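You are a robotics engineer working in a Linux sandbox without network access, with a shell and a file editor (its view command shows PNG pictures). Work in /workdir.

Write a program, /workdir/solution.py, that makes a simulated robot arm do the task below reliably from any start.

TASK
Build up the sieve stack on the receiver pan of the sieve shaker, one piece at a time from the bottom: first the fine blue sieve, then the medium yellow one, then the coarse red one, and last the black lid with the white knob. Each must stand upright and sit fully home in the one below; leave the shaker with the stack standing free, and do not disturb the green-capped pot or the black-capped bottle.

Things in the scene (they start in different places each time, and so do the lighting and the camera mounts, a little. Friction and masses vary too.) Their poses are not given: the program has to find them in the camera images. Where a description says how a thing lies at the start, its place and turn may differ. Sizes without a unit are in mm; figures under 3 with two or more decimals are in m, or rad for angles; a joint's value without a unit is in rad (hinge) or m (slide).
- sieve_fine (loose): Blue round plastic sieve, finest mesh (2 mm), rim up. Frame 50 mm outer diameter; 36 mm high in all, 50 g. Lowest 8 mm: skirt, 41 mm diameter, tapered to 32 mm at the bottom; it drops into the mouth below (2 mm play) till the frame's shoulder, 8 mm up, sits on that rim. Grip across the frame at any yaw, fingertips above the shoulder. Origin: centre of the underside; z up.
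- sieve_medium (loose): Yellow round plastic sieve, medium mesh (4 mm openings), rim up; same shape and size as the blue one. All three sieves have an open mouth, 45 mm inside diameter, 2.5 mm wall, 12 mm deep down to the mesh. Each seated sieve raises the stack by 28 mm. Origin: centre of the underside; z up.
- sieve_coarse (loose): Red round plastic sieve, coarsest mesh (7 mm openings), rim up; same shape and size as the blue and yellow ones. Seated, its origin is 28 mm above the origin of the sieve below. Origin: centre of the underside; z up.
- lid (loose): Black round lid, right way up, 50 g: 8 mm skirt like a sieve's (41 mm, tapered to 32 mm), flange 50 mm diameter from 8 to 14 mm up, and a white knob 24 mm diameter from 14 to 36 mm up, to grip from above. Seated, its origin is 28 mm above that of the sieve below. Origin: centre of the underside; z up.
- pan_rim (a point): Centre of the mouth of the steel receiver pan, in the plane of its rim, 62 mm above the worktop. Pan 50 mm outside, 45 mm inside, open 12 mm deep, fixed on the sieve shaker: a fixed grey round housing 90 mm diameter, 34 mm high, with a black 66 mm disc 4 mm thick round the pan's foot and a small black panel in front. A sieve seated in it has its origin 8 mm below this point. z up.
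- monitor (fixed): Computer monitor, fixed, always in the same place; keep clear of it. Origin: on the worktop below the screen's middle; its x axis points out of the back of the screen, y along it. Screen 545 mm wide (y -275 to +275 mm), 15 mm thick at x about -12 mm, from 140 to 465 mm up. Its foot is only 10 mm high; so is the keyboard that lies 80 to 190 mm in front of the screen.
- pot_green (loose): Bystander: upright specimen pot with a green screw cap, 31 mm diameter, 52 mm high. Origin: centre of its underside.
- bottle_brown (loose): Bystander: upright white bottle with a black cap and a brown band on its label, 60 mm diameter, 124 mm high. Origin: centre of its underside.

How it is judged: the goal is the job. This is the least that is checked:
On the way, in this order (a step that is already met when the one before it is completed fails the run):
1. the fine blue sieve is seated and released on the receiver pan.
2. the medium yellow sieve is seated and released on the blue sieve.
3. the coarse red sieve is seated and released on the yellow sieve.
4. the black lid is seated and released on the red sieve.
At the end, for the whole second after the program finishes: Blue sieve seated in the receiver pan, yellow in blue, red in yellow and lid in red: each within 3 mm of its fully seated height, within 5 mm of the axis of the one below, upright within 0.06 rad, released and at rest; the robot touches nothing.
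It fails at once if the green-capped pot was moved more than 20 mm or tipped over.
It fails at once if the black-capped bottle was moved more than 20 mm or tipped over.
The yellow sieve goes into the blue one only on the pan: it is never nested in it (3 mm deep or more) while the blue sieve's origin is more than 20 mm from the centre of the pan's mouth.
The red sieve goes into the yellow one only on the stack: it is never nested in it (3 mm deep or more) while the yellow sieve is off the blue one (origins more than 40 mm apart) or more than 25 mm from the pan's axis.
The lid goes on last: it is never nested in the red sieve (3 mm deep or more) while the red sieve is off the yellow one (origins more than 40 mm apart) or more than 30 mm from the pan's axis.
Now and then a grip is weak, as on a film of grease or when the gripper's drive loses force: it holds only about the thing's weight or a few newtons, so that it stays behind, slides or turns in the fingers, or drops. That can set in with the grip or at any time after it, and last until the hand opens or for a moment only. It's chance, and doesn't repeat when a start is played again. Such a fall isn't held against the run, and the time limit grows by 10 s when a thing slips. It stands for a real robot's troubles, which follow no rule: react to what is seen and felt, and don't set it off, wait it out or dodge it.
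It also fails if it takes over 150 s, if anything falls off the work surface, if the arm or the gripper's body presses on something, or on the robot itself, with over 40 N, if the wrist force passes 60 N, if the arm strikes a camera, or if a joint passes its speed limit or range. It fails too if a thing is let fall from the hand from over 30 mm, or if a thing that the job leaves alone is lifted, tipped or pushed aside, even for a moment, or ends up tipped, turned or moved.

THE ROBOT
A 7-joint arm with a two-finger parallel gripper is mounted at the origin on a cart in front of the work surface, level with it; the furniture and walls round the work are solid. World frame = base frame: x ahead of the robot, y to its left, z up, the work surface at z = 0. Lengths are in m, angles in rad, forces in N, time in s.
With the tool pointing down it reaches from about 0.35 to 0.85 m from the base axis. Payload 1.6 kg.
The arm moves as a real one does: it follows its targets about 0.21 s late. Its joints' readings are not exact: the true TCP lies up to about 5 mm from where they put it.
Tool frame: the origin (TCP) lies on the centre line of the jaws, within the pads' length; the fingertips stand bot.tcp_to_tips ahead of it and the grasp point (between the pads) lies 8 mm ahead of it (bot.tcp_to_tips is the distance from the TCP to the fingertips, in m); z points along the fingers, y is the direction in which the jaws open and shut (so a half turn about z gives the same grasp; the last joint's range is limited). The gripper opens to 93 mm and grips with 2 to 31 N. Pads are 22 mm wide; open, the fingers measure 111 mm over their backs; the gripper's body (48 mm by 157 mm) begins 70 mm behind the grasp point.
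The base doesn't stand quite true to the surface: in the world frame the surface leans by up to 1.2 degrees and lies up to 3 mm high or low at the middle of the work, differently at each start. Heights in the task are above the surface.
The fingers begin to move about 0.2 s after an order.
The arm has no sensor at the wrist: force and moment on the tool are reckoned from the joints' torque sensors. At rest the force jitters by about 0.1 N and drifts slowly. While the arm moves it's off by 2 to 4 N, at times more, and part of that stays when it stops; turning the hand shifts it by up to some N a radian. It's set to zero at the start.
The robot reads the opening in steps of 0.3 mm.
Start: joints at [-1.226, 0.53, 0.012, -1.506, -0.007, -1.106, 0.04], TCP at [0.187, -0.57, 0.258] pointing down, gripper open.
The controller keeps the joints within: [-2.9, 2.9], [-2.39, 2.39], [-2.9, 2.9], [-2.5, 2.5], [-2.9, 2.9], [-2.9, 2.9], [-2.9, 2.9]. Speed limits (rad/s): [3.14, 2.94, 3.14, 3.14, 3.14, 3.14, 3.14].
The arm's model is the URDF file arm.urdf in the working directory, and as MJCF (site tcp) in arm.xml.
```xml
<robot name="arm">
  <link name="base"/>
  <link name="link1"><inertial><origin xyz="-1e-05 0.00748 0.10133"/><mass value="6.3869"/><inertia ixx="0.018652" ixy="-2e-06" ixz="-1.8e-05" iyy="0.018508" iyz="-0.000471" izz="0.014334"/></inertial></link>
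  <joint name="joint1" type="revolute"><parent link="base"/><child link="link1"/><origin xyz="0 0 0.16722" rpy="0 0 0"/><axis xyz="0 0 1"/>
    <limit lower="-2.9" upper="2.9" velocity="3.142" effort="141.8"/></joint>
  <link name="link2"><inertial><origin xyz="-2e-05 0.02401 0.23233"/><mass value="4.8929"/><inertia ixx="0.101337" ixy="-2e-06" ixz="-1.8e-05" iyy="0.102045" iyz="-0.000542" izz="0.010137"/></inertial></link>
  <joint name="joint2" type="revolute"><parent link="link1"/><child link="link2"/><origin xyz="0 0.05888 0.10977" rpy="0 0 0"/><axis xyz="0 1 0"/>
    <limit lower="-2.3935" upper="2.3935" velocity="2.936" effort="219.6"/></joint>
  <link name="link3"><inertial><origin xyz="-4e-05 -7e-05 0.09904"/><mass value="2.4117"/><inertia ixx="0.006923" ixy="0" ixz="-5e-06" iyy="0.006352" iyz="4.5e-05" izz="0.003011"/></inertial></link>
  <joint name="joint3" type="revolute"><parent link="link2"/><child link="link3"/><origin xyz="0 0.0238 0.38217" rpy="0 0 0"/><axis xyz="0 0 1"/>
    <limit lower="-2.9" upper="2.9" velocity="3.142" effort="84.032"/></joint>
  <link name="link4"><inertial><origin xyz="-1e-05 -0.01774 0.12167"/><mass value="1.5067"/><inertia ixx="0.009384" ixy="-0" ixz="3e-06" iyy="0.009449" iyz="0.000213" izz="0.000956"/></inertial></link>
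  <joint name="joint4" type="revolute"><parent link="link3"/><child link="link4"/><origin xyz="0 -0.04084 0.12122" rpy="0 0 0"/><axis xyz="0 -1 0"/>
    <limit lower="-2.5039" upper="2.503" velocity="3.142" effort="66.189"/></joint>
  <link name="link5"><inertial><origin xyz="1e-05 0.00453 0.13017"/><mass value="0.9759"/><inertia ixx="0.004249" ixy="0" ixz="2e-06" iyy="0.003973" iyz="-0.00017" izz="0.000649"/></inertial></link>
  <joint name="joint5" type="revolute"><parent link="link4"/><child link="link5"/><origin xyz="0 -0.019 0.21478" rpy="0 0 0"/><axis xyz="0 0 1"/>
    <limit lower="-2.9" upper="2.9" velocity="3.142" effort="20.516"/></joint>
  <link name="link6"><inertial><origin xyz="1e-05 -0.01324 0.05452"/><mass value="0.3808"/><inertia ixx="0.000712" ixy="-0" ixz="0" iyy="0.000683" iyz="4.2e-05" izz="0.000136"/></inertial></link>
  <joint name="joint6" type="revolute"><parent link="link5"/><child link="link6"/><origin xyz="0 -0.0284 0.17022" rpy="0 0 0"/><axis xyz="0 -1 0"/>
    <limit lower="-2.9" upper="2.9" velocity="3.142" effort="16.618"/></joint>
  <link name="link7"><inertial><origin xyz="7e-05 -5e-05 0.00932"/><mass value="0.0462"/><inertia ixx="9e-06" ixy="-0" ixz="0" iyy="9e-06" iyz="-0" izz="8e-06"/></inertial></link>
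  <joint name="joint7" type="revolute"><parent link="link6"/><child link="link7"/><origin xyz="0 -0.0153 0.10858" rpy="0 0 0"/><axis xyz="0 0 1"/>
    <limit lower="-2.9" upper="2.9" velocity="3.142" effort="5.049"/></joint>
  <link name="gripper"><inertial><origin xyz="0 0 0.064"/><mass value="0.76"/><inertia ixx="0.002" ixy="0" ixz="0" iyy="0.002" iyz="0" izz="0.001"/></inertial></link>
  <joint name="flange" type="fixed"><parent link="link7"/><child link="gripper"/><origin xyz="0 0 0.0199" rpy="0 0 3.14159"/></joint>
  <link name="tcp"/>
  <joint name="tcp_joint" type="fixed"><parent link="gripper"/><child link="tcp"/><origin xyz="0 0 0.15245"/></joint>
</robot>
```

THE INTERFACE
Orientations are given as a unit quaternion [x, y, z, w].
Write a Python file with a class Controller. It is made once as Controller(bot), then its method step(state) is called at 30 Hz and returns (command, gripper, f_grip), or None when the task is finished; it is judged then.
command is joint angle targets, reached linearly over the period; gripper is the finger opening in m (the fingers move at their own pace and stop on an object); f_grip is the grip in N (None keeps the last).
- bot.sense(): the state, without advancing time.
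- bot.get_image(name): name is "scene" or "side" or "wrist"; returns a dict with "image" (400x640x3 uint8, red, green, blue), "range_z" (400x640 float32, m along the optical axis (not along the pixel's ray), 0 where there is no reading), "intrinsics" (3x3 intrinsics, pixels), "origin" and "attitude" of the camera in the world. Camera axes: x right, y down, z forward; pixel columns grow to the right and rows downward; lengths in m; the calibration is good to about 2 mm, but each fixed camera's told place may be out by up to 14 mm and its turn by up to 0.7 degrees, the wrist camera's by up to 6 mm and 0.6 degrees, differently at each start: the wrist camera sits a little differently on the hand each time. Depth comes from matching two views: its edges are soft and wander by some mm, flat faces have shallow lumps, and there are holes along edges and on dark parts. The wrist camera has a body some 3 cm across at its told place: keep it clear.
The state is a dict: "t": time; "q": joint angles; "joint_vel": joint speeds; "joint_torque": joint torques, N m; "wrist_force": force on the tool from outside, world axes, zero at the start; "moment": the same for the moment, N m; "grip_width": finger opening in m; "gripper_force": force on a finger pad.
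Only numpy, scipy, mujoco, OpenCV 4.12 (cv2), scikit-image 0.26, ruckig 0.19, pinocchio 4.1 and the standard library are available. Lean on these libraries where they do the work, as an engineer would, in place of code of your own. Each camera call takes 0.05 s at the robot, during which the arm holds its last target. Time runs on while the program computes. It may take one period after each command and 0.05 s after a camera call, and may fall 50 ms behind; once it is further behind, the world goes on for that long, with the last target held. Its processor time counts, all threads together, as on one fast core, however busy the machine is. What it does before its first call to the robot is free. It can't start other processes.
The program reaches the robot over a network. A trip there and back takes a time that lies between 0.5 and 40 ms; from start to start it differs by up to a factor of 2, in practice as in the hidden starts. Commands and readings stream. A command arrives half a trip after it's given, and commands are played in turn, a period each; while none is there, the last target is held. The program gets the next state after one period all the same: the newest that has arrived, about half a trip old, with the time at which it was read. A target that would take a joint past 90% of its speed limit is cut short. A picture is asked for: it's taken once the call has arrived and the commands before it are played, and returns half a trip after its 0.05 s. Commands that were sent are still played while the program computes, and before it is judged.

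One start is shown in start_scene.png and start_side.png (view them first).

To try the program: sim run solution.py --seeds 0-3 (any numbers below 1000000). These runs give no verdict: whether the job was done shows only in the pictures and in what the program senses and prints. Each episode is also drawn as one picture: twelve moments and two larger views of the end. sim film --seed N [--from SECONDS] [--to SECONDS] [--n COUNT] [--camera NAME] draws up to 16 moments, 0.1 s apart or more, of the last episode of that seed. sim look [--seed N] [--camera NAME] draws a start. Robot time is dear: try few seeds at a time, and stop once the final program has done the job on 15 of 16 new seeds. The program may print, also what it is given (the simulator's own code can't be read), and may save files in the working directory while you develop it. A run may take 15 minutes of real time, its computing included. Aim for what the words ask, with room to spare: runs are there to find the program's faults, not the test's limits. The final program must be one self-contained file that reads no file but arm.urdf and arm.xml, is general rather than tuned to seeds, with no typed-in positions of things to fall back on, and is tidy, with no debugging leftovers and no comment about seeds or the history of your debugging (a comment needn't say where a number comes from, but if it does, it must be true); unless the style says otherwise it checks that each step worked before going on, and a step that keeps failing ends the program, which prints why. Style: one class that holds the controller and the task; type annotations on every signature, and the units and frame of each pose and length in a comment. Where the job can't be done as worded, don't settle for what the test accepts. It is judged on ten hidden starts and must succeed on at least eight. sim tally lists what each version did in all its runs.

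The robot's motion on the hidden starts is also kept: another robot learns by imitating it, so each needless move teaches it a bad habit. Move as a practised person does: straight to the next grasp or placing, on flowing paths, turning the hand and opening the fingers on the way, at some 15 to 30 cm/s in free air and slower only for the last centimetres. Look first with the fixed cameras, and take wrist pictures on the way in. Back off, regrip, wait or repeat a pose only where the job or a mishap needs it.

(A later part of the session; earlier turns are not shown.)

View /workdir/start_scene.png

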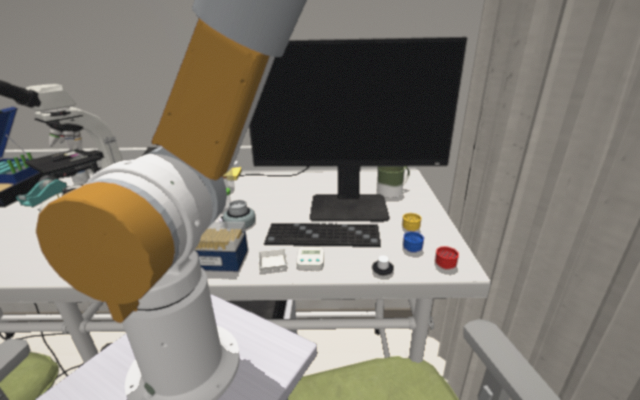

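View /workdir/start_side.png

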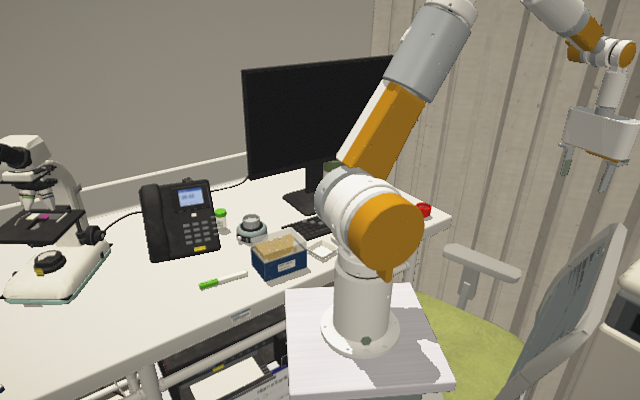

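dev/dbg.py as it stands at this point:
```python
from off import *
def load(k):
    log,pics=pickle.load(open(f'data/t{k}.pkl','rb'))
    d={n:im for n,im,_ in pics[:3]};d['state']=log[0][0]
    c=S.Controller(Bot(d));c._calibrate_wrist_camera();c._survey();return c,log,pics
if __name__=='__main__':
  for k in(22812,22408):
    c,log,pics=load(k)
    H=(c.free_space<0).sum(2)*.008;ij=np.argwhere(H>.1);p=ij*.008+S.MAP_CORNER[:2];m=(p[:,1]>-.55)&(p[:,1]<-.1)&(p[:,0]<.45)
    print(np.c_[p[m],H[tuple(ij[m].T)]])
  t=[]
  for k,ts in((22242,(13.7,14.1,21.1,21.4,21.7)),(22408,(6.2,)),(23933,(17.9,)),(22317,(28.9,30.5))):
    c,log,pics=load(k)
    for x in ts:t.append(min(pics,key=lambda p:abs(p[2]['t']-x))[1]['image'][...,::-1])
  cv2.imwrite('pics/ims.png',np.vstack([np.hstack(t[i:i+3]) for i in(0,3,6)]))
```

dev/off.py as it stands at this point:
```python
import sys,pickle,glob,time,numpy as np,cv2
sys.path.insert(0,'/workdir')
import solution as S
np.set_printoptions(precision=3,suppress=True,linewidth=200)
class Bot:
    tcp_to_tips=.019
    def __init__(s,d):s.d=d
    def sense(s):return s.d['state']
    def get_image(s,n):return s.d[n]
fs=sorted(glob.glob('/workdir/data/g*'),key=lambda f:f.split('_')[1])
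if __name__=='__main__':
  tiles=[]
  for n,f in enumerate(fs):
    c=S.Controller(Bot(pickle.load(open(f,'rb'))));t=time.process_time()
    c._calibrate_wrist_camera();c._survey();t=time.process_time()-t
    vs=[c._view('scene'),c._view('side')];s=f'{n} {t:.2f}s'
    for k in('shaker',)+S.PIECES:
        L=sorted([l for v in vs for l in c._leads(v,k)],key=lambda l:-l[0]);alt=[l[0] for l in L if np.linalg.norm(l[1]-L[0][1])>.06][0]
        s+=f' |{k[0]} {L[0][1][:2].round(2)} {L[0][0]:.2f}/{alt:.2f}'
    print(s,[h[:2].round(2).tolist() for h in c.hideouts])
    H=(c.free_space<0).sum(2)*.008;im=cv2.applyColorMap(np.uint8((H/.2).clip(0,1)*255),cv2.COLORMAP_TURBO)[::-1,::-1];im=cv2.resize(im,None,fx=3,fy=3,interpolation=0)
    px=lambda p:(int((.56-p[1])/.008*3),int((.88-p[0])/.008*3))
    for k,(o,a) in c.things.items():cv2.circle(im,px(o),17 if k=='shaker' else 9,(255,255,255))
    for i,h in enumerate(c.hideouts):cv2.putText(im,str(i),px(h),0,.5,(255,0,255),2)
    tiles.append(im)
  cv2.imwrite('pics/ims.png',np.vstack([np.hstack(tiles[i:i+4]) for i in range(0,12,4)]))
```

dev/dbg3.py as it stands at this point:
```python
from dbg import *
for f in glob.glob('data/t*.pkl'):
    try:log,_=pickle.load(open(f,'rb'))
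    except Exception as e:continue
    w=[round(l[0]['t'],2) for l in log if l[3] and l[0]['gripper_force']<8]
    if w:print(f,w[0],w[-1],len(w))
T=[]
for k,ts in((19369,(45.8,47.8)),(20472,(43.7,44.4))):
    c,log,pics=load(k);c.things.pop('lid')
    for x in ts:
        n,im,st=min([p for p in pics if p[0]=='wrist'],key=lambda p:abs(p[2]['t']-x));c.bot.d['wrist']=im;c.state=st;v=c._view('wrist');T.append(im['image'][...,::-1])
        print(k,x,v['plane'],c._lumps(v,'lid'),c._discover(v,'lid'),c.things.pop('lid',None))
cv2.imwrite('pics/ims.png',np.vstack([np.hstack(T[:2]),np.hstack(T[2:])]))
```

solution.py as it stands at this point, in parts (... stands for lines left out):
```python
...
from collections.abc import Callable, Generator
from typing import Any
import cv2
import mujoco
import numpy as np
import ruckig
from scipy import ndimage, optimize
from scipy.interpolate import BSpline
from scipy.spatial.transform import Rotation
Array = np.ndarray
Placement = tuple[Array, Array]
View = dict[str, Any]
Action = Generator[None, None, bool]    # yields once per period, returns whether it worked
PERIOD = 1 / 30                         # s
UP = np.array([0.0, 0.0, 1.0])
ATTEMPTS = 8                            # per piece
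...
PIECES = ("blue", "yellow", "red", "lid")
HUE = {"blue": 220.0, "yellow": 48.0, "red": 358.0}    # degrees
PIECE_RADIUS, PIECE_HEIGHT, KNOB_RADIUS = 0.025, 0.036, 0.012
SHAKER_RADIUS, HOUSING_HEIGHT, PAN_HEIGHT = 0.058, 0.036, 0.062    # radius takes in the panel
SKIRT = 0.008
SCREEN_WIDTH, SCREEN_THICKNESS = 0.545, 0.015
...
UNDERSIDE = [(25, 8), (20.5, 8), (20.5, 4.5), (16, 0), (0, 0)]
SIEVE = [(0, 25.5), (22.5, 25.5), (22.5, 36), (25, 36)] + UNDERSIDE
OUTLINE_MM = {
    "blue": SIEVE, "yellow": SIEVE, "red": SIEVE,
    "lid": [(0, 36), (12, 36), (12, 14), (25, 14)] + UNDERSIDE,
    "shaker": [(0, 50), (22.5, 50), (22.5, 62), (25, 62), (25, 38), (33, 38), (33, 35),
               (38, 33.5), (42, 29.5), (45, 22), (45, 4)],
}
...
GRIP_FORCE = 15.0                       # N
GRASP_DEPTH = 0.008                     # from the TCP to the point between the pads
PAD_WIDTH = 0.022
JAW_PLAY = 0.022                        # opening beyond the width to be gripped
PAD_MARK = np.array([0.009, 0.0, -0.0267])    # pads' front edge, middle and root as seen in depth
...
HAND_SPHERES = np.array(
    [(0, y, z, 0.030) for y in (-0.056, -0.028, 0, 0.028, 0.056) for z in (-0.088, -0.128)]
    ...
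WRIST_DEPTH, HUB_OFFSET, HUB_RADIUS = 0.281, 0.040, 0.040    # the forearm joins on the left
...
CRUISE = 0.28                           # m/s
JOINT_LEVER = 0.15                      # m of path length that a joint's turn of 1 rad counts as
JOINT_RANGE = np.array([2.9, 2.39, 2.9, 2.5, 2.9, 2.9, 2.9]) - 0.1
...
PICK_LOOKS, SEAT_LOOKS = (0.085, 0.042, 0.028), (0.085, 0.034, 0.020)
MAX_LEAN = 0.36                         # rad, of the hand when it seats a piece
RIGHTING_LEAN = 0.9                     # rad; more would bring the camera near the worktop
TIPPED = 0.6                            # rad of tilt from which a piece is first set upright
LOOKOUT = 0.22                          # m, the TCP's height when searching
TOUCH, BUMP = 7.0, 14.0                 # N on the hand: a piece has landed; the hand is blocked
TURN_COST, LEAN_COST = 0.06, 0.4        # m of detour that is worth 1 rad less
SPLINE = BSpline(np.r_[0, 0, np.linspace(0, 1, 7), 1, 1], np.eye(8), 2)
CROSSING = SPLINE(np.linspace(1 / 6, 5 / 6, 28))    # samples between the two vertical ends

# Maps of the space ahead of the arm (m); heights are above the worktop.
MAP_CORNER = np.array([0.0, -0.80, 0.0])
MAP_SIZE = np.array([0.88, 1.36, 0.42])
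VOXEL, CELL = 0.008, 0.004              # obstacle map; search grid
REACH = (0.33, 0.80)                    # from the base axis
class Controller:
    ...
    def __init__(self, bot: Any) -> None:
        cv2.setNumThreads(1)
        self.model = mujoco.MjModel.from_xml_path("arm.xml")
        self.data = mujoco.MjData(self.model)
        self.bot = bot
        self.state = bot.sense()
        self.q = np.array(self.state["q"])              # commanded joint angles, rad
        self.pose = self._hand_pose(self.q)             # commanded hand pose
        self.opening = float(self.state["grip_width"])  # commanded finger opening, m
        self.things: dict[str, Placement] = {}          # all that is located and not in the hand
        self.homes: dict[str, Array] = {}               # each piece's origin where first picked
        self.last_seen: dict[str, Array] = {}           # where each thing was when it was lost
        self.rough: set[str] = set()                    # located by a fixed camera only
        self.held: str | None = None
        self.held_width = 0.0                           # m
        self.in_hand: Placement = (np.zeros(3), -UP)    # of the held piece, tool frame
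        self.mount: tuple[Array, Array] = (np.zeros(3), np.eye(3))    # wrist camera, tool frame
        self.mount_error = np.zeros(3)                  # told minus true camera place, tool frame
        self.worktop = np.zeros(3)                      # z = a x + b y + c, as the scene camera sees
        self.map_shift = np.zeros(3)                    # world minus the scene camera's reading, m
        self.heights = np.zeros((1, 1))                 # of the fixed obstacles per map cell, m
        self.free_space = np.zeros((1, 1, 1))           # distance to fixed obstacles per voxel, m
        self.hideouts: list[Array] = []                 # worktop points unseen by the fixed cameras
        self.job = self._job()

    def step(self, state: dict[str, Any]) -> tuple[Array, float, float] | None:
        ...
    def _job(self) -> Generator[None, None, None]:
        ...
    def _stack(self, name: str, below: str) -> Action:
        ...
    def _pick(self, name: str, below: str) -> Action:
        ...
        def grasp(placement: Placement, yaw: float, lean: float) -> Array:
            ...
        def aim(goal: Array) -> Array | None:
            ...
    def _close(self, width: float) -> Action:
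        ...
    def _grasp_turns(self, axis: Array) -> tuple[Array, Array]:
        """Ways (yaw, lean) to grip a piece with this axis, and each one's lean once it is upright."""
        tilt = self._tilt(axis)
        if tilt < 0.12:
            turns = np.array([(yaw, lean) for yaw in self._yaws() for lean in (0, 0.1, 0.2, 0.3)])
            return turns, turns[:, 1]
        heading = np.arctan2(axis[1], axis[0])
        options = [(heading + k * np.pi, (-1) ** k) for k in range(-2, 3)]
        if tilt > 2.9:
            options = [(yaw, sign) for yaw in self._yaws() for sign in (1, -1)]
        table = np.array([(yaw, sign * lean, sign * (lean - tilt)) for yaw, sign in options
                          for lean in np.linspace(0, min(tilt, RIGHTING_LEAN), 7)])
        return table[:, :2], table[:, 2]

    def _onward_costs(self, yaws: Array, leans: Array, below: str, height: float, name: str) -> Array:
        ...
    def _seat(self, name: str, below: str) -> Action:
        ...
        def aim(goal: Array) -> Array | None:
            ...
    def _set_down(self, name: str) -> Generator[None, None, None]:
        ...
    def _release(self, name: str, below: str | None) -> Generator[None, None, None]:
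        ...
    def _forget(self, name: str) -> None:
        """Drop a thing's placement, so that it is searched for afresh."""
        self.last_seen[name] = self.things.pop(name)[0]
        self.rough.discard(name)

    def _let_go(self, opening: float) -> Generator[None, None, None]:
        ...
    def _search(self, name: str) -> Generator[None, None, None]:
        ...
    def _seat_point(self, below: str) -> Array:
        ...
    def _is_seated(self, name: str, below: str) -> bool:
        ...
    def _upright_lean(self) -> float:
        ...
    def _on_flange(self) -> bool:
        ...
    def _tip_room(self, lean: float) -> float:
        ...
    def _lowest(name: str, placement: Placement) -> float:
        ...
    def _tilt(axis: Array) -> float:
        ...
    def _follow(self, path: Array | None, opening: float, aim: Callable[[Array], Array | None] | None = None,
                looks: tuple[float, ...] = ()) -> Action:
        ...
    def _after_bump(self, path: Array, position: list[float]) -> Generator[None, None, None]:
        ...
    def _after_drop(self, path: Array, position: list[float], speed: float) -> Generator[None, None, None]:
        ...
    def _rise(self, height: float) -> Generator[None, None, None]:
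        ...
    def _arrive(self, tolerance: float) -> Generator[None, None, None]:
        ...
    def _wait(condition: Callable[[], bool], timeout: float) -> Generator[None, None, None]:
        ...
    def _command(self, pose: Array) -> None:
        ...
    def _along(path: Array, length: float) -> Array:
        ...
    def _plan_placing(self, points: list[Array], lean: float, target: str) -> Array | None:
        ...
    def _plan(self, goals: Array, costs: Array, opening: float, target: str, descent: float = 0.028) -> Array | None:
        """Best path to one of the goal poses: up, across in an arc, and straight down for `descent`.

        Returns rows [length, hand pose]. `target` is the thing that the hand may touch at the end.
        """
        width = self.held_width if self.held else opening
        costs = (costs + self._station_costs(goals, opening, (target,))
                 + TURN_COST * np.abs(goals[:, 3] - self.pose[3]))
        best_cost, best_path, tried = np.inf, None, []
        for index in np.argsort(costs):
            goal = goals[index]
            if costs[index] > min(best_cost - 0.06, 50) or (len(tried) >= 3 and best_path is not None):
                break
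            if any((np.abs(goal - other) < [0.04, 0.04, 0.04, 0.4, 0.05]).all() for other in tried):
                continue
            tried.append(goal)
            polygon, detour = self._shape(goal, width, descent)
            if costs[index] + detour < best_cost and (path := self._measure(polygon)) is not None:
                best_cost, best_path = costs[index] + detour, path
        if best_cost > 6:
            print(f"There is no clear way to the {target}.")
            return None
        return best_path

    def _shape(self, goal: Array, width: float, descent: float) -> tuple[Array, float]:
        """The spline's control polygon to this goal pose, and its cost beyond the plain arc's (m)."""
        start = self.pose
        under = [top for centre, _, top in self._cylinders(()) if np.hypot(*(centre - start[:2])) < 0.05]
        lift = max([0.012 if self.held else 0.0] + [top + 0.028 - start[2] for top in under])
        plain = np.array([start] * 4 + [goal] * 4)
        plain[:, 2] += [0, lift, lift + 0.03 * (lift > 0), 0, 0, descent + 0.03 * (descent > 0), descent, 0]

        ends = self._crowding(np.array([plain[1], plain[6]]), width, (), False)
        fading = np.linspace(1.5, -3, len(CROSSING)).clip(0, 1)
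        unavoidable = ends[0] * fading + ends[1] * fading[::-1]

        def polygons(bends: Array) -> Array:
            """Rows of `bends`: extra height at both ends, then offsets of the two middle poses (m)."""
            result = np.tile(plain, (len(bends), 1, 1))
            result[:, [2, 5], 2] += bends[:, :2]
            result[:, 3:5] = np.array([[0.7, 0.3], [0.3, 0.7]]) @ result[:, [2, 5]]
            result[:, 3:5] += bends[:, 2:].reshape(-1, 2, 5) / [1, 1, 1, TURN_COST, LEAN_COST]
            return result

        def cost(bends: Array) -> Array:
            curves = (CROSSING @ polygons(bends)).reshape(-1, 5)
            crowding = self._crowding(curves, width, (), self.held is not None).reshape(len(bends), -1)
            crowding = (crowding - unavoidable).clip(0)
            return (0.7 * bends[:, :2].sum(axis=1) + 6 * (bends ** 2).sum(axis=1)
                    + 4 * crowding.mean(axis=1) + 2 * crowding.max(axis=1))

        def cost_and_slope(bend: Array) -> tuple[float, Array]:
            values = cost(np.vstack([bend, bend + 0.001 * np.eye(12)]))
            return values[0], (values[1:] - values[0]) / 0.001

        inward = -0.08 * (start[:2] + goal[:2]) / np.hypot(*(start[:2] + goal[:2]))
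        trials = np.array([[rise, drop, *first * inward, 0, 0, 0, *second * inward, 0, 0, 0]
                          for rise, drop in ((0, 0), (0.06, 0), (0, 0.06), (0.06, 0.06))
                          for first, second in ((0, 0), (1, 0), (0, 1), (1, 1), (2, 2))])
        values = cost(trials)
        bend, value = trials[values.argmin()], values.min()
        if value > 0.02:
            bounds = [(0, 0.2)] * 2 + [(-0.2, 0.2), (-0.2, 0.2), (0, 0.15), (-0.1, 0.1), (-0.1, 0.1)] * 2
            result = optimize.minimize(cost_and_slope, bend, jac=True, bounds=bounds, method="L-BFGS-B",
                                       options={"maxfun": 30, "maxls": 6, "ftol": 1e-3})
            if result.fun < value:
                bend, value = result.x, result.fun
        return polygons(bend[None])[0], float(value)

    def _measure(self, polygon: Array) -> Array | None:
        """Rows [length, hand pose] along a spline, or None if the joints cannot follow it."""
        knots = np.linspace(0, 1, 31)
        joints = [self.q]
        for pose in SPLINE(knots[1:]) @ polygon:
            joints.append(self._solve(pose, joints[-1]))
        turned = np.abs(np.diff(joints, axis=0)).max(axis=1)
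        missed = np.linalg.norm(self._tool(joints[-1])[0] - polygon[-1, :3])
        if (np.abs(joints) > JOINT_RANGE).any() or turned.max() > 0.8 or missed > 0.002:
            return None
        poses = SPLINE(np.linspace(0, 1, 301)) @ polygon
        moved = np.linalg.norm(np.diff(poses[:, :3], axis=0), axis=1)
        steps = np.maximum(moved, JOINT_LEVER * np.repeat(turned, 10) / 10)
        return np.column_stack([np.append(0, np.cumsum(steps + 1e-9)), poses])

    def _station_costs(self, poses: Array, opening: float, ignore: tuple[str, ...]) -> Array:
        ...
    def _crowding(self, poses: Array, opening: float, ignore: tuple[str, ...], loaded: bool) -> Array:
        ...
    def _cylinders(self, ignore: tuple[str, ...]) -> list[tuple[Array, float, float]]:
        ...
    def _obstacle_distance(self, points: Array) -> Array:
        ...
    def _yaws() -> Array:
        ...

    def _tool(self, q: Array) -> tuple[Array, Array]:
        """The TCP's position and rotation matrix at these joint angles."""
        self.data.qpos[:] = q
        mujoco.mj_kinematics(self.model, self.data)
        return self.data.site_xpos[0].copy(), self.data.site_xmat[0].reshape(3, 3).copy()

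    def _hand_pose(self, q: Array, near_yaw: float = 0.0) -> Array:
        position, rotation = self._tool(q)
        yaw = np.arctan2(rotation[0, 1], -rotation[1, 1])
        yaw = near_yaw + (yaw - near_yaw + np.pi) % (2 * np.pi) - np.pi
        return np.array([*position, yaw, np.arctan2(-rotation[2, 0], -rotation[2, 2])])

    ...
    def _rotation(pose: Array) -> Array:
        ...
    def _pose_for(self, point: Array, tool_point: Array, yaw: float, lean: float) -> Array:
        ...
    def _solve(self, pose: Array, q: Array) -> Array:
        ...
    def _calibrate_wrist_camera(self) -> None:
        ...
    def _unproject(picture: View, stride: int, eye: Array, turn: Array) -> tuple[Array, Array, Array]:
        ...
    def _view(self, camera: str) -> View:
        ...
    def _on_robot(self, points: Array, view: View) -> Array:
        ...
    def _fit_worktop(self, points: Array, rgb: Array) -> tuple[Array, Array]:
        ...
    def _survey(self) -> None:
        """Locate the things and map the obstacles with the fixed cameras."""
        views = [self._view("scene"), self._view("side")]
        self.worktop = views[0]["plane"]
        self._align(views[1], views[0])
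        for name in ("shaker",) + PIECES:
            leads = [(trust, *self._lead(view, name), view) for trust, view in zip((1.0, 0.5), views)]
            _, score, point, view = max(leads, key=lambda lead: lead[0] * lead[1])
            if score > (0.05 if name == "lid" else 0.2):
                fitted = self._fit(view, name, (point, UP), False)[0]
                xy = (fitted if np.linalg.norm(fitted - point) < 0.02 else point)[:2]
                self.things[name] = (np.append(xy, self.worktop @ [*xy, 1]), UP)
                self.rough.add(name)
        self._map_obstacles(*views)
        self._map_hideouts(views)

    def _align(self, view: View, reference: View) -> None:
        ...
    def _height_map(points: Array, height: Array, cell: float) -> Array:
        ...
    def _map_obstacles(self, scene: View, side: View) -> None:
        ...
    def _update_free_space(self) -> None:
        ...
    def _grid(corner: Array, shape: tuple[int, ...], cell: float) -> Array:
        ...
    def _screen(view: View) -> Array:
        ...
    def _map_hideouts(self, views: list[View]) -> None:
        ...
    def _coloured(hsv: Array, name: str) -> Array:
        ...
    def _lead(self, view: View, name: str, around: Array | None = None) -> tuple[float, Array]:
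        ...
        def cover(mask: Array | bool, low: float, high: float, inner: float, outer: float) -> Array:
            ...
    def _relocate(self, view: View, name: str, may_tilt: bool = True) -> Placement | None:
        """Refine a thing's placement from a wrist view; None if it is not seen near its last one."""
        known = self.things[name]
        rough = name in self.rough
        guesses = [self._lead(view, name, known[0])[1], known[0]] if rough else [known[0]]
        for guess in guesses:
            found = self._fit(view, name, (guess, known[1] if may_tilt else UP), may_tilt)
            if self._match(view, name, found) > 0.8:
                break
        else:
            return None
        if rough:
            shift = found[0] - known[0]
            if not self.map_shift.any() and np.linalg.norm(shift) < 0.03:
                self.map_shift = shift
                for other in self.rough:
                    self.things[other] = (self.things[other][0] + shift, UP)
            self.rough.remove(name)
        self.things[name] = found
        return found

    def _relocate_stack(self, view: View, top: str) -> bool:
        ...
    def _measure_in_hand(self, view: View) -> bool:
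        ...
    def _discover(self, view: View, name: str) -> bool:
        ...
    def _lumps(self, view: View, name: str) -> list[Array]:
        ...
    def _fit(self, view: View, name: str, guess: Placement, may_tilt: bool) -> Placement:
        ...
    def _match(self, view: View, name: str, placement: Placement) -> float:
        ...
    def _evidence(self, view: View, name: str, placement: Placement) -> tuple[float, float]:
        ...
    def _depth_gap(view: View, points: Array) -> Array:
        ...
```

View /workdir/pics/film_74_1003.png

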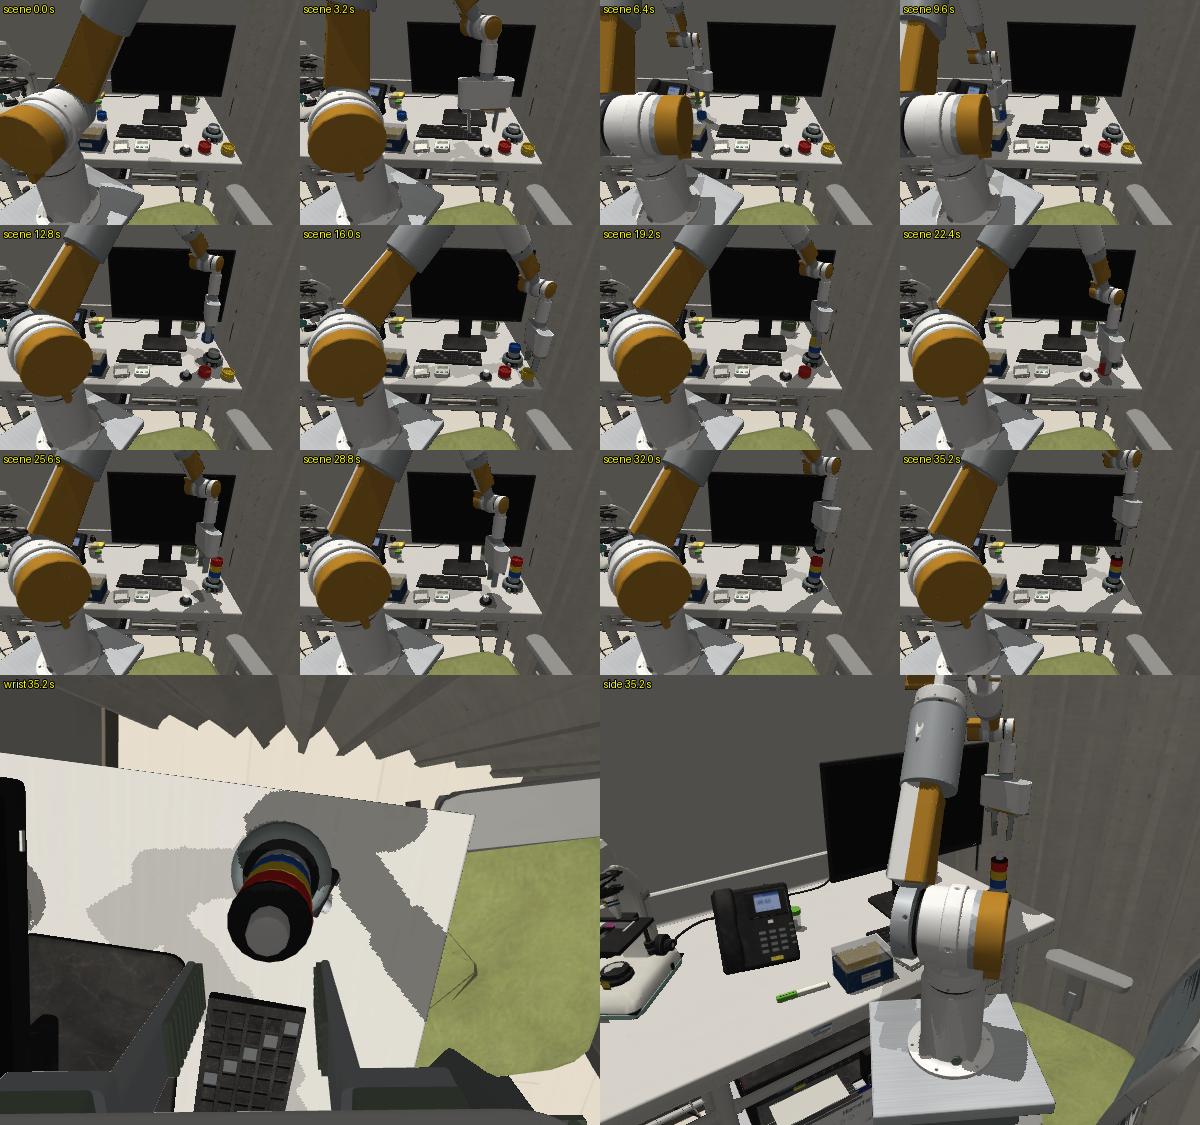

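```bash
cd /workdir; sim run dev/trace.py --seeds 1003 | cut -c1-150 | grep -v "hand True" > run5.txt; head -24 run5.txt; grep -E "file|met|slip" run5.txt
```

```text
seed 1003: ran (35.18 s, 1.47 s of it while the program computed)
  peaks (forces smoothed over 0.04 s; joint_speed as a share of its limit): {'wrist_N': 9.88, 'joint_speed': 0.61}
  printed:
      0.0 plan blue len=0.96 zmax=0.257 yaw=3.15 lean=0.00 crowd=2.10/0.85 cpu=0.548
      4.8 see blue [0.429 0.288 0.001] d=[-1.8 -0.5 -3.1] tilt=0.003 m=1.00
    The hand has met something.
      5.7 discover blue (array([0.431, 0.288, 0.002]), array([ 0.01 , -0.006,  1.   ]))
      5.7 plan blue len=0.69 zmax=0.108 yaw=-1.20 lean=0.00 crowd=0.39/0.31 cpu=0.068
      8.4 see blue [0.427 0.291 0.002] d=[-3.6  2.8  0.2] tilt=0.012 m=1.00
      9.8 plan shaker len=0.71 zmax=0.138 yaw=-1.20 lean=-0.01 crowd=0.00/0.30 cpu=0.191
     12.6 see shaker [ 0.582 -0.245 -0.003] d=[ 7.4 10.2  2.5] tilt=0.000 m=1.00
     13.0 see shaker [ 0.581 -0.245 -0.003] d=[-0.8 -0.2 -0. ] tilt=0.000 m=1.00
     14.2 see shaker [ 0.581 -0.245 -0.003] d=[-0.1 -0.4 -0.1] tilt=0.000 m=1.00
     14.2 see blue [ 0.581 -0.245  0.051] d=[-0.1  0.3 -0.2] tilt=0.019 m=1.00
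     14.2 SEAT blue True [ 0.   0.6 -0.1]
     14.2 plan yellow len=0.32 zmax=0.192 yaw=-1.05 lean=0.00 crowd=0.01/0.00 cpu=0.048
     15.5 see yellow [ 0.502 -0.328 -0.003] d=[6.4 8.8 2.5] tilt=0.009 m=1.00
     16.9 plan blue len=0.25 zmax=0.165 yaw=-1.05 lean=-0.01 crowd=0.00/0.00 cpu=0.038
     18.2 see shaker [ 0.581 -0.245 -0.003] d=[-0.1  0.4  0. ] tilt=0.000 m=0.99
     18.2 see blue [ 0.581 -0.244  0.051] d=[ 0.2  0.2 -0. ] tilt=0.000 m=1.00
     19.3 see shaker [ 0.581 -0.245 -0.003] d=[ 0.  -0.5 -0.2] tilt=0.000 m=0.99
     19.3 see yellow [ 0.581 -0.244  0.079] d=[ 0.  -0.2  0. ] tilt=0.014 m=1.00
     19.3 SEAT yellow True [0.  0.2 0.2]
     19.3 plan red len=0.29 zmax=0.166 yaw=-0.90 lean=0.00 crowd=0.00/0.00 cpu=0.080
    The hand has met something.
    The red piece has slipped from the fingers.
    file 20678
```

```bash
cd /workdir; sed -n 24,40p run5.txt; cat > dev/dbg8.py <<'E'
from dbg import *
c,log,pics=load(20678);o=c.things['blue'][0];print(o)
Y=c._yaws();Y=Y[abs(Y-.59)<2.65]
print(Y)
for lean in(-.2,-.1,0,.1,.2,.3):
    P=np.array([c._pose_for(o+.027*S.UP,.008*S.UP,y,lean) for y in Y]);print(lean,c._crowding(P,.072,('blue',),False).round(1))
for l in log:
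    if 5.3<l[0]['t']<5.8:print(round(l[0]['t'],2),l[1],c._tool(l[0]['q'])[0],l[0]['wrist_force'])
H=c.heights;im=cv2.applyColorMap(np.uint8((H/.2).clip(0,1)*255),cv2.COLORMAP_TURBO)[::-1,::-1];im=cv2.resize(im,None,fx=16,fy=16,interpolation=0)
px=lambda p:(int((.56-p[1])*2000),int((.88-p[0])*2000))
for n,pic,st in pics[3:8]:
    c.bot.d['wrist']=pic;c.state=st;v=c._view('wrist')
    for p in v['points'][v['smooth']&(v['height']>.045)][::3]:cv2.circle(im,px(p),1,(255,255,255) if p[2]>.11 else (0,0,0))
cv2.circle(im,px(o),50,(255,0,255),2)
cv2.imwrite('pics/ims.png',np.hstack([im[500:1300,:1000],np.vstack([pics[3][1]['image'],pics[5][1]['image']])[...,::-1]]))
E
OPENBLAS_NUM_THREADS=1 python dev/dbg8.py
```

View /workdir/pics/ims.png

```text
     19.3 plan red len=0.29 zmax=0.166 yaw=-0.90 lean=0.00 crowd=0.00/0.00 cpu=0.080
     20.6 see red [ 0.462 -0.245 -0.002] d=[6.6 7.  2.7] tilt=0.013 m=1.00
     22.0 plan yellow len=0.27 zmax=0.192 yaw=-0.90 lean=-0.01 crowd=0.00/0.00 cpu=0.060
    The red piece has slipped from the fingers.
     23.4 discover red (array([ 0.46 , -0.244, -0.002]), array([ 0.022, -0.015,  1.   ]))
     23.4 plan red len=0.09 zmax=0.107 yaw=-0.90 lean=0.00 crowd=0.00/0.00 cpu=0.004
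     23.6 see red [ 0.46  -0.244 -0.002] d=[-0.3  0.1  0. ] tilt=0.029 m=1.00
     25.1 plan yellow len=0.27 zmax=0.192 yaw=-0.90 lean=-0.03 crowd=0.00/0.00 cpu=0.047
     26.5 see shaker [ 0.581 -0.245 -0.003] d=[-0.2  0.6  0.3] tilt=0.000 m=0.97
     26.5 see yellow [ 0.581 -0.243  0.079] d=[-0.3  0.2 -0.2] tilt=0.000 m=1.00
     27.6 see shaker [ 0.581 -0.245 -0.003] d=[ 0.1 -0.5 -0.1] tilt=0.000 m=0.99
     27.6 see red [ 0.581 -0.243  0.107] d=[0.2 0.3 0.2] tilt=0.024 m=1.00
     27.6 SEAT red True [0.2 0.8 0.3]
     27.6 plan lid len=0.32 zmax=0.194 yaw=-0.90 lean=0.00 crowd=0.00/0.00 cpu=0.032
     28.9 see lid [ 0.407 -0.186 -0.002] d=[6.  5.9 2.4] tilt=0.020 m=1.00
     30.3 plan red len=0.32 zmax=0.222 yaw=-0.90 lean=0.00 crowd=0.00/0.00 cpu=0.034
     31.9 see shaker [ 0.581 -0.245 -0.003] d=[-0.1  0.3  0.3] tilt=0.000 m=0.97
[0.431 0.289 0.005]
[-1.95 -1.8  -1.65 -1.5  -1.35 -1.2  -1.05 -0.9  -0.75 -0.6  -0.45 -0.3  -0.15 -0.    0.15  0.3   0.45  0.6   0.75  0.9   1.05  1.2   1.35  1.5   1.65  1.8   1.95  2.1   2.25  2.4   2.55  2.7   2.85
  3.    3.15]
-0.2 [1.8 1.2 0.7 0.4 0.4 0.5 1.  1.6 2.2 2.6 2.7 2.8 3.  2.9 2.5 2.1 1.9 1.5 1.9 2.7 3.5 4.3 4.3 3.6 3.3 2.4 2.4 3.2 4.1 5.  4.7 4.  3.5 2.6 2.2]
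-0.1 [2.1 1.5 1.  0.5 0.2 0.3 0.8 1.5 2.3 3.2 3.5 3.5 3.3 2.5 2.6 2.3 1.9 1.8 2.6 3.3 4.  3.8 3.  2.6 1.9 2.  2.2 2.1 2.1 1.8 1.8 1.7 1.5 1.8 2. ]
0 [2.8 2.2 1.6 1.  0.5 0.3 0.9 1.7 2.8 3.5 3.5 3.5 3.5 3.2 2.4 2.5 2.3 2.6 3.4 3.9 3.2 2.8 2.2 2.2 3.3 3.4 3.5 3.4 3.3 2.3 1.5 1.3 1.8 2.  2.1]
0.1 [3.8 3.1 2.7 2.  1.4 1.3 1.5 1.7 2.9 3.5 3.5 3.5 3.5 2.5 2.2 2.4 3.2 4.  4.  3.1 2.8 2.1 1.5 2.2 3.5 3.5 3.5 3.5 3.4 2.3 1.7 2.1 2.2 2.3 2.5]
0.2 [4.3 4.3 3.6 3.3 2.5 2.3 3.2 4.1 5.  4.8 4.  3.5 2.7 2.1 3.  3.9 4.3 4.1 3.3 2.9 2.3 1.7 1.3 2.7 3.  3.5 3.5 3.5 3.5 2.7 2.6 2.7 2.8 3.1 2.8]
0.3 [3.8 4.3 4.3 4.2 4.  3.  3.7 5.4 5.4 5.4 4.3 3.  2.9 3.6 4.3 4.3 4.3 3.6 3.4 4.1 3.7 3.1 2.3 2.3 3.2 3.5 3.5 3.5 3.5 3.4 3.4 3.5 4.  3.5 2.8]
5.33 [0.428 0.282 0.086 3.118 0.   ] [0.428 0.282 0.078] [ 1.388 -6.651  3.016]
5.36 [0.427 0.279 0.088 3.103 0.   ] [0.429 0.282 0.074] [ 3.213 -9.152  4.097]
5.39 [0.426 0.276 0.089 3.088 0.   ] [0.429 0.282 0.071] [ 3.408 -8.505  3.237]
5.42 [0.425 0.273 0.091 3.074 0.   ] [0.428 0.282 0.068] [ 3.025 -5.02   1.333]
5.46 [0.424 0.271 0.092 3.061 0.   ] [0.428 0.282 0.068] [ 2.692 -3.916 -1.234]
5.49 [0.424 0.268 0.093 3.049 0.   ] [0.427 0.281 0.069] [ 1.566 -2.428 -1.163]
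5.53 [0.423 0.267 0.093 3.039 0.   ] [0.427 0.281 0.072] [ 0.612 -0.093 -0.351]
5.56 [0.423 0.265 0.094 3.031 0.   ] [0.427 0.281 0.076] [-0.181  0.838 -0.342]
5.59 [0.422 0.264 0.094 3.025 0.   ] [0.427 0.281 0.08 ] [-0.532  1.008 -0.35 ]
5.62 [0.422 0.263 0.094 3.022 0.   ] [0.427 0.279 0.084] [-0.283  0.616  0.188]
5.66 [0.422 0.263 0.094 3.021 0.   ] [0.426 0.277 0.088] [-0.557  0.369  0.383]
5.69 [0.422 0.263 0.094 3.021 0.   ] [0.426 0.275 0.09 ] [-0.032  0.489  0.696]
```

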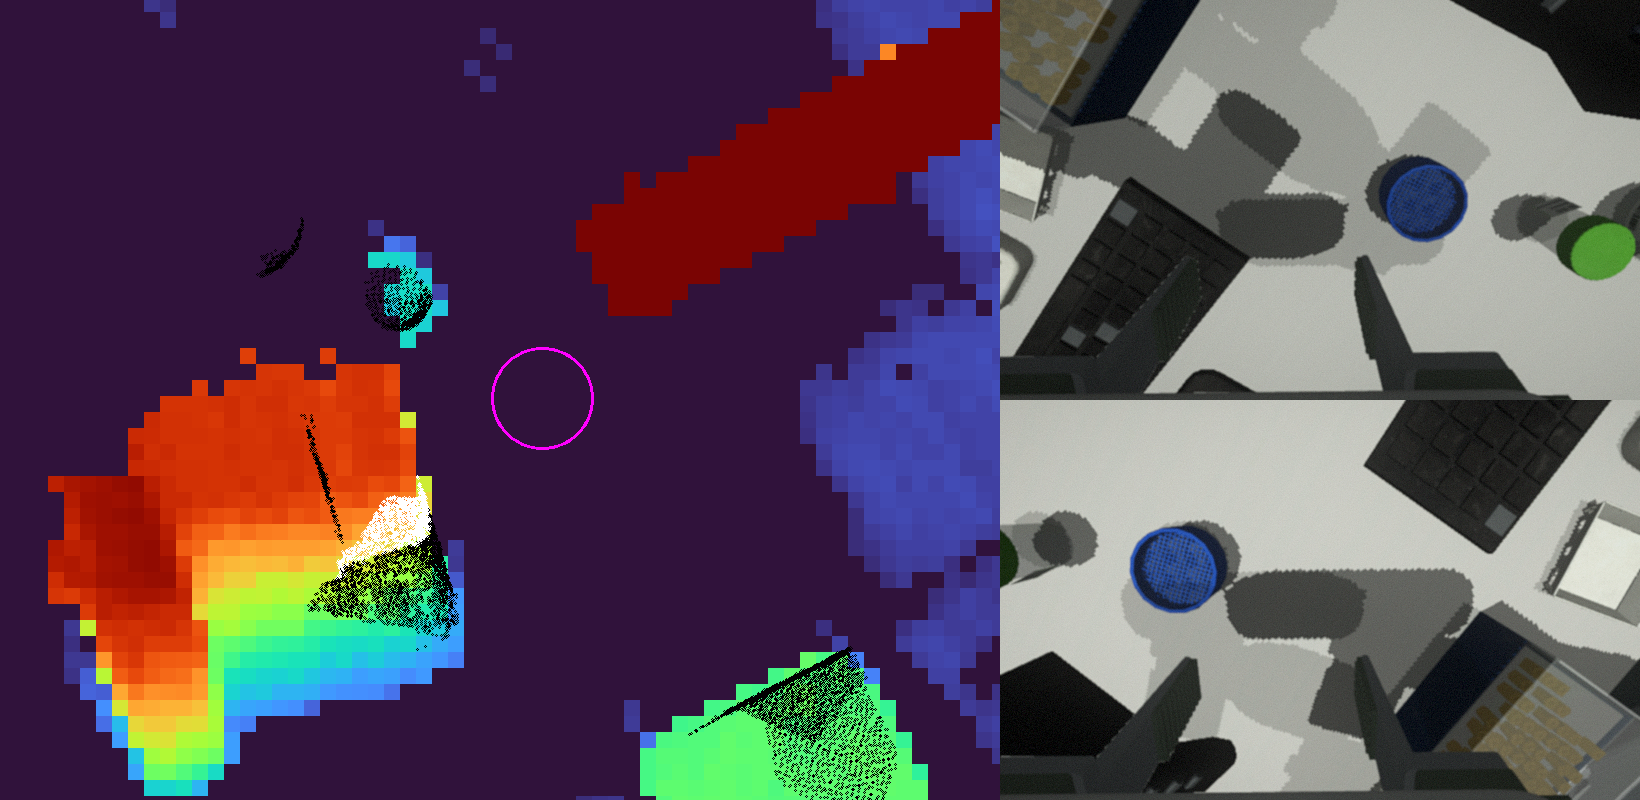

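```bash
cd /workdir; cp solution.py dev/sol_prev.py; python - <<'E'
s=open('solution.py').read()
def rep(a,b):
    global s
    assert s.count(a)==1,a
    s=s.replace(a,b)
def between(a,b,new):
    global s
    i=s.index(a);j=s.index(b,i);s=s[:i]+new+s[j:]
between("        inward = -0.08","        bend, value = trials",'''        bend = np.zeros(12)
        if cost(bend[None])[0] <= 0.02:
            return polygons(bend[None])[0], 0.0
        # First guesses: each middle pose in line, drawn towards the base, or on the base's side of its end.
        middles = polygons(bend[None])[0, 3:5, :2]
        offsets = [(np.zeros(2), -0.15 * middle, -0.3 * middle, 0.8 * end[:2] - middle)
                   for middle, end in zip(middles, (start, goal))]
        trials = np.array([[rise, drop, *first, 0, 0, 0, *second, 0, 0, 0]
                           for rise, drop in ((0, 0), (0.06, 0), (0, 0.06))
                           for first in offsets[0] for second in offsets[1]])
        values = cost(trials)
''')
between("        if value > 0.02:","    def _measure(",'''        bounds = [(0, 0.2)] * 2 + [(-0.35, 0.35), (-0.35, 0.35), (0, 0.15), (-0.1, 0.1), (-0.1, 0.1)] * 2
        result = optimize.minimize(cost_and_slope, bend, jac=True, bounds=bounds, method="L-BFGS-B",
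                                   options={"maxfun": 30, "maxls": 6, "ftol": 1e-3})
        if result.fun < value:
            bend, value = result.x, result.fun
        return polygons(bend[None])[0], float(value)

''')
rep("if best_cost > 6:","if best_cost > MAX_COST:");rep("min(best_cost - 0.06, 50)","min(best_cost - 0.06, MAX_COST)")
rep("SPLINE = B","MAX_COST = 4.0                          # of a move; above it, contact is likely\nSPLINE = B")
rep("for lean in (0, 0.1, 0.2, 0.3)","for lean in (0, 0.1, 0.2, 0.3, -0.1)")
rep("self.rough: set[str] = set()                    # located by a fixed camera only","self.rough: dict[str, bool] = {}                # located from afar only: whether in clear view")
rep("self.rough.discard(name)","self.rough.pop(name, None)")
rep("self.rough.add(name)","self.rough[name] = view is views[0] and score > 0.5")
between("        if rough:\n            shift","        self.things[name] = found\n        return found",'''        shift = found[0] - known[0]
        if self.rough.pop(name, False) and not self.map_shift.any() and np.linalg.norm(shift) < 0.03:
            # The scene camera's error on this thing holds for the map and the other things too.
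            self.map_shift = shift
            for other in self.rough:
                self.things[other] = (self.things[other][0] + shift, UP)
''')
rep('''        rough = name in self.rough
        guesses = [self._lead(view, name, known[0])[1], known[0]] if rough else [known[0]]
''','''        guesses = [self._lead(view, name, known[0])[1], known[0]] if name in self.rough else [known[0]]
''')
rep("def _hand_pose(self, q: Array, near_yaw: float = 0.0)","def _hand_pose(self, q: Array)")
rep("        yaw = near_yaw + (yaw - near_yaw + np.pi) % (2 * np.pi) - np.pi\n","")
open('solution.py','w').write(s)
E
cat > dev/stress.py <<'E'
import sys,importlib
from off import *
from dbg import load
if len(sys.argv)>1:S=importlib.import_module(sys.argv[1])
src=open('dev/plans.py').read();exec(src[src.index('class C'):src.index('tiles=[]')])
rng=np.random.default_rng(0);import io,contextlib,re
log,pics=pickle.load(open('data/t20678.pkl','rb'));d0={n:im for n,im,_ in pics[:3]};d0['state']=log[0][0]
ds=[d0]+[pickle.load(open(f,'rb')) for f in fs];worst=[];cpu=[]
for n,d in enumerate(ds+ds[1:]):
    c=C(Bot(d));c.out='';c.paths=[];c._survey();c._survey=lambda:0
    left=[k for k,v in c.things.items() if v[0][1]>0][0];k=left
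    if n:
        k=rng.choice(['blue','yellow','lid','shaker'] if left=='shaker' else ['blue','yellow','lid'])
        if left=='shaker':k='shaker'
        c.things[k],c.things[left]=c.things[left],c.things[k]
        for _ in range(100):
            p=np.r_[rng.uniform(.38,.435),rng.uniform(.23,.30),c.things[k][0][2]]
            if c._obstacle_distance((p+.03*S.UP)[None])[0]>(.055 if k=='shaker' else .047):c.things[k]=(p,S.UP);break
    with contextlib.redirect_stdout(io.StringIO()) as o:
        try:
            while c.step(c.state) is not None:pass
        except Exception as e:print('EXC',e)
    v=np.array([[float(a),float(b),float(t)] for a,b,t in re.findall(r'c(\d*\.\d+)/(\d*\.\d+) (\d+)',c.out)]).reshape(-1,3)
    if len(v):v[0,1]=0;worst.append(v[:,:2].max(0));cpu.append(v[:,2].max())
    if 'complete' not in o.getvalue() or v[:,:2].max()>.6 or n==0:print(n,k,c.things.get(k,[c.homes.get(k)])[0] if k=='shaker' or k not in c.homes else c.homes[k],o.getvalue().strip()[:40],c.out[:230])
print(np.percentile(worst,[50,90,100],axis=0),np.percentile(cpu,[50,90,100]))
E
cd /workdir; export OPENBLAS_NUM_THREADS=1; python dev/stress.py sol_prev > a.txt & python dev/stress.py > b.txt; wait; cat a.txt; echo; cat b.txt
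```

```text
0 blue [0.431 0.289 0.005] The stack is complete.  |b L.96 y+3.1 l.0 c2.10/1.96 537 |s L.66 y+2.1 l.0 c.00/2.06 63 |y L.23 y+1.3 l.0 c.00/.00 16 |b L.24 y+1.3 l.0 c.00/.00 39 |r L.29 y+.1 l.0 c.00/.00 43 |y L.27 y+.1 l.0 c.00/.00 34 |l L.31 y+.1 l.0 c.00/.00 6 |r L.33 y+.1 l.0 c.
33 blue [0.398 0.28  0.006] The stack is complete.  |b L.94 y-2.0 l.3 c.70/.69 83 |s L.63 y-2.0 l.3 c.00/.70 41 |y L.29 y-2.7 l.1 c.00/.00 7 |b L.29 y-2.7 l.1 c.00/.00 6 |r L.24 y-2.7 l.1 c.00/.00 7 |y L.26 y-2.7 l.1 c.00/.00 46 |l L.36 y-2.7 l.1 c.00/.00 7 |r L.37 y-2.7 l.1 c.00/
[[0.02  0.06 ]
 [0.194 0.22 ]
 [2.1   2.06 ]] [ 65. 142. 537.]

0 blue [0.431 0.289 0.005] The stack is complete.  |b L.96 y+2.7 l.0 c1.35/1.30 314 |s L.67 y+2.1 l.0 c.00/1.35 73 |y L.24 y+1.3 l.0 c.00/.00 56 |b L.25 y+1.3 l.0 c.00/.00 35 |r L.28 y+.1 l.0 c.00/.00 26 |y L.30 y+.1 l.0 c.00/.00 43 |l L.31 y+.1 l.0 c.00/.00 4 |r L.33 y+.1 l.0 c.
[[0.02 0.06]
 [0.22 0.3 ]
 [1.35 1.35]] [ 71.  158.4 328. ]
```

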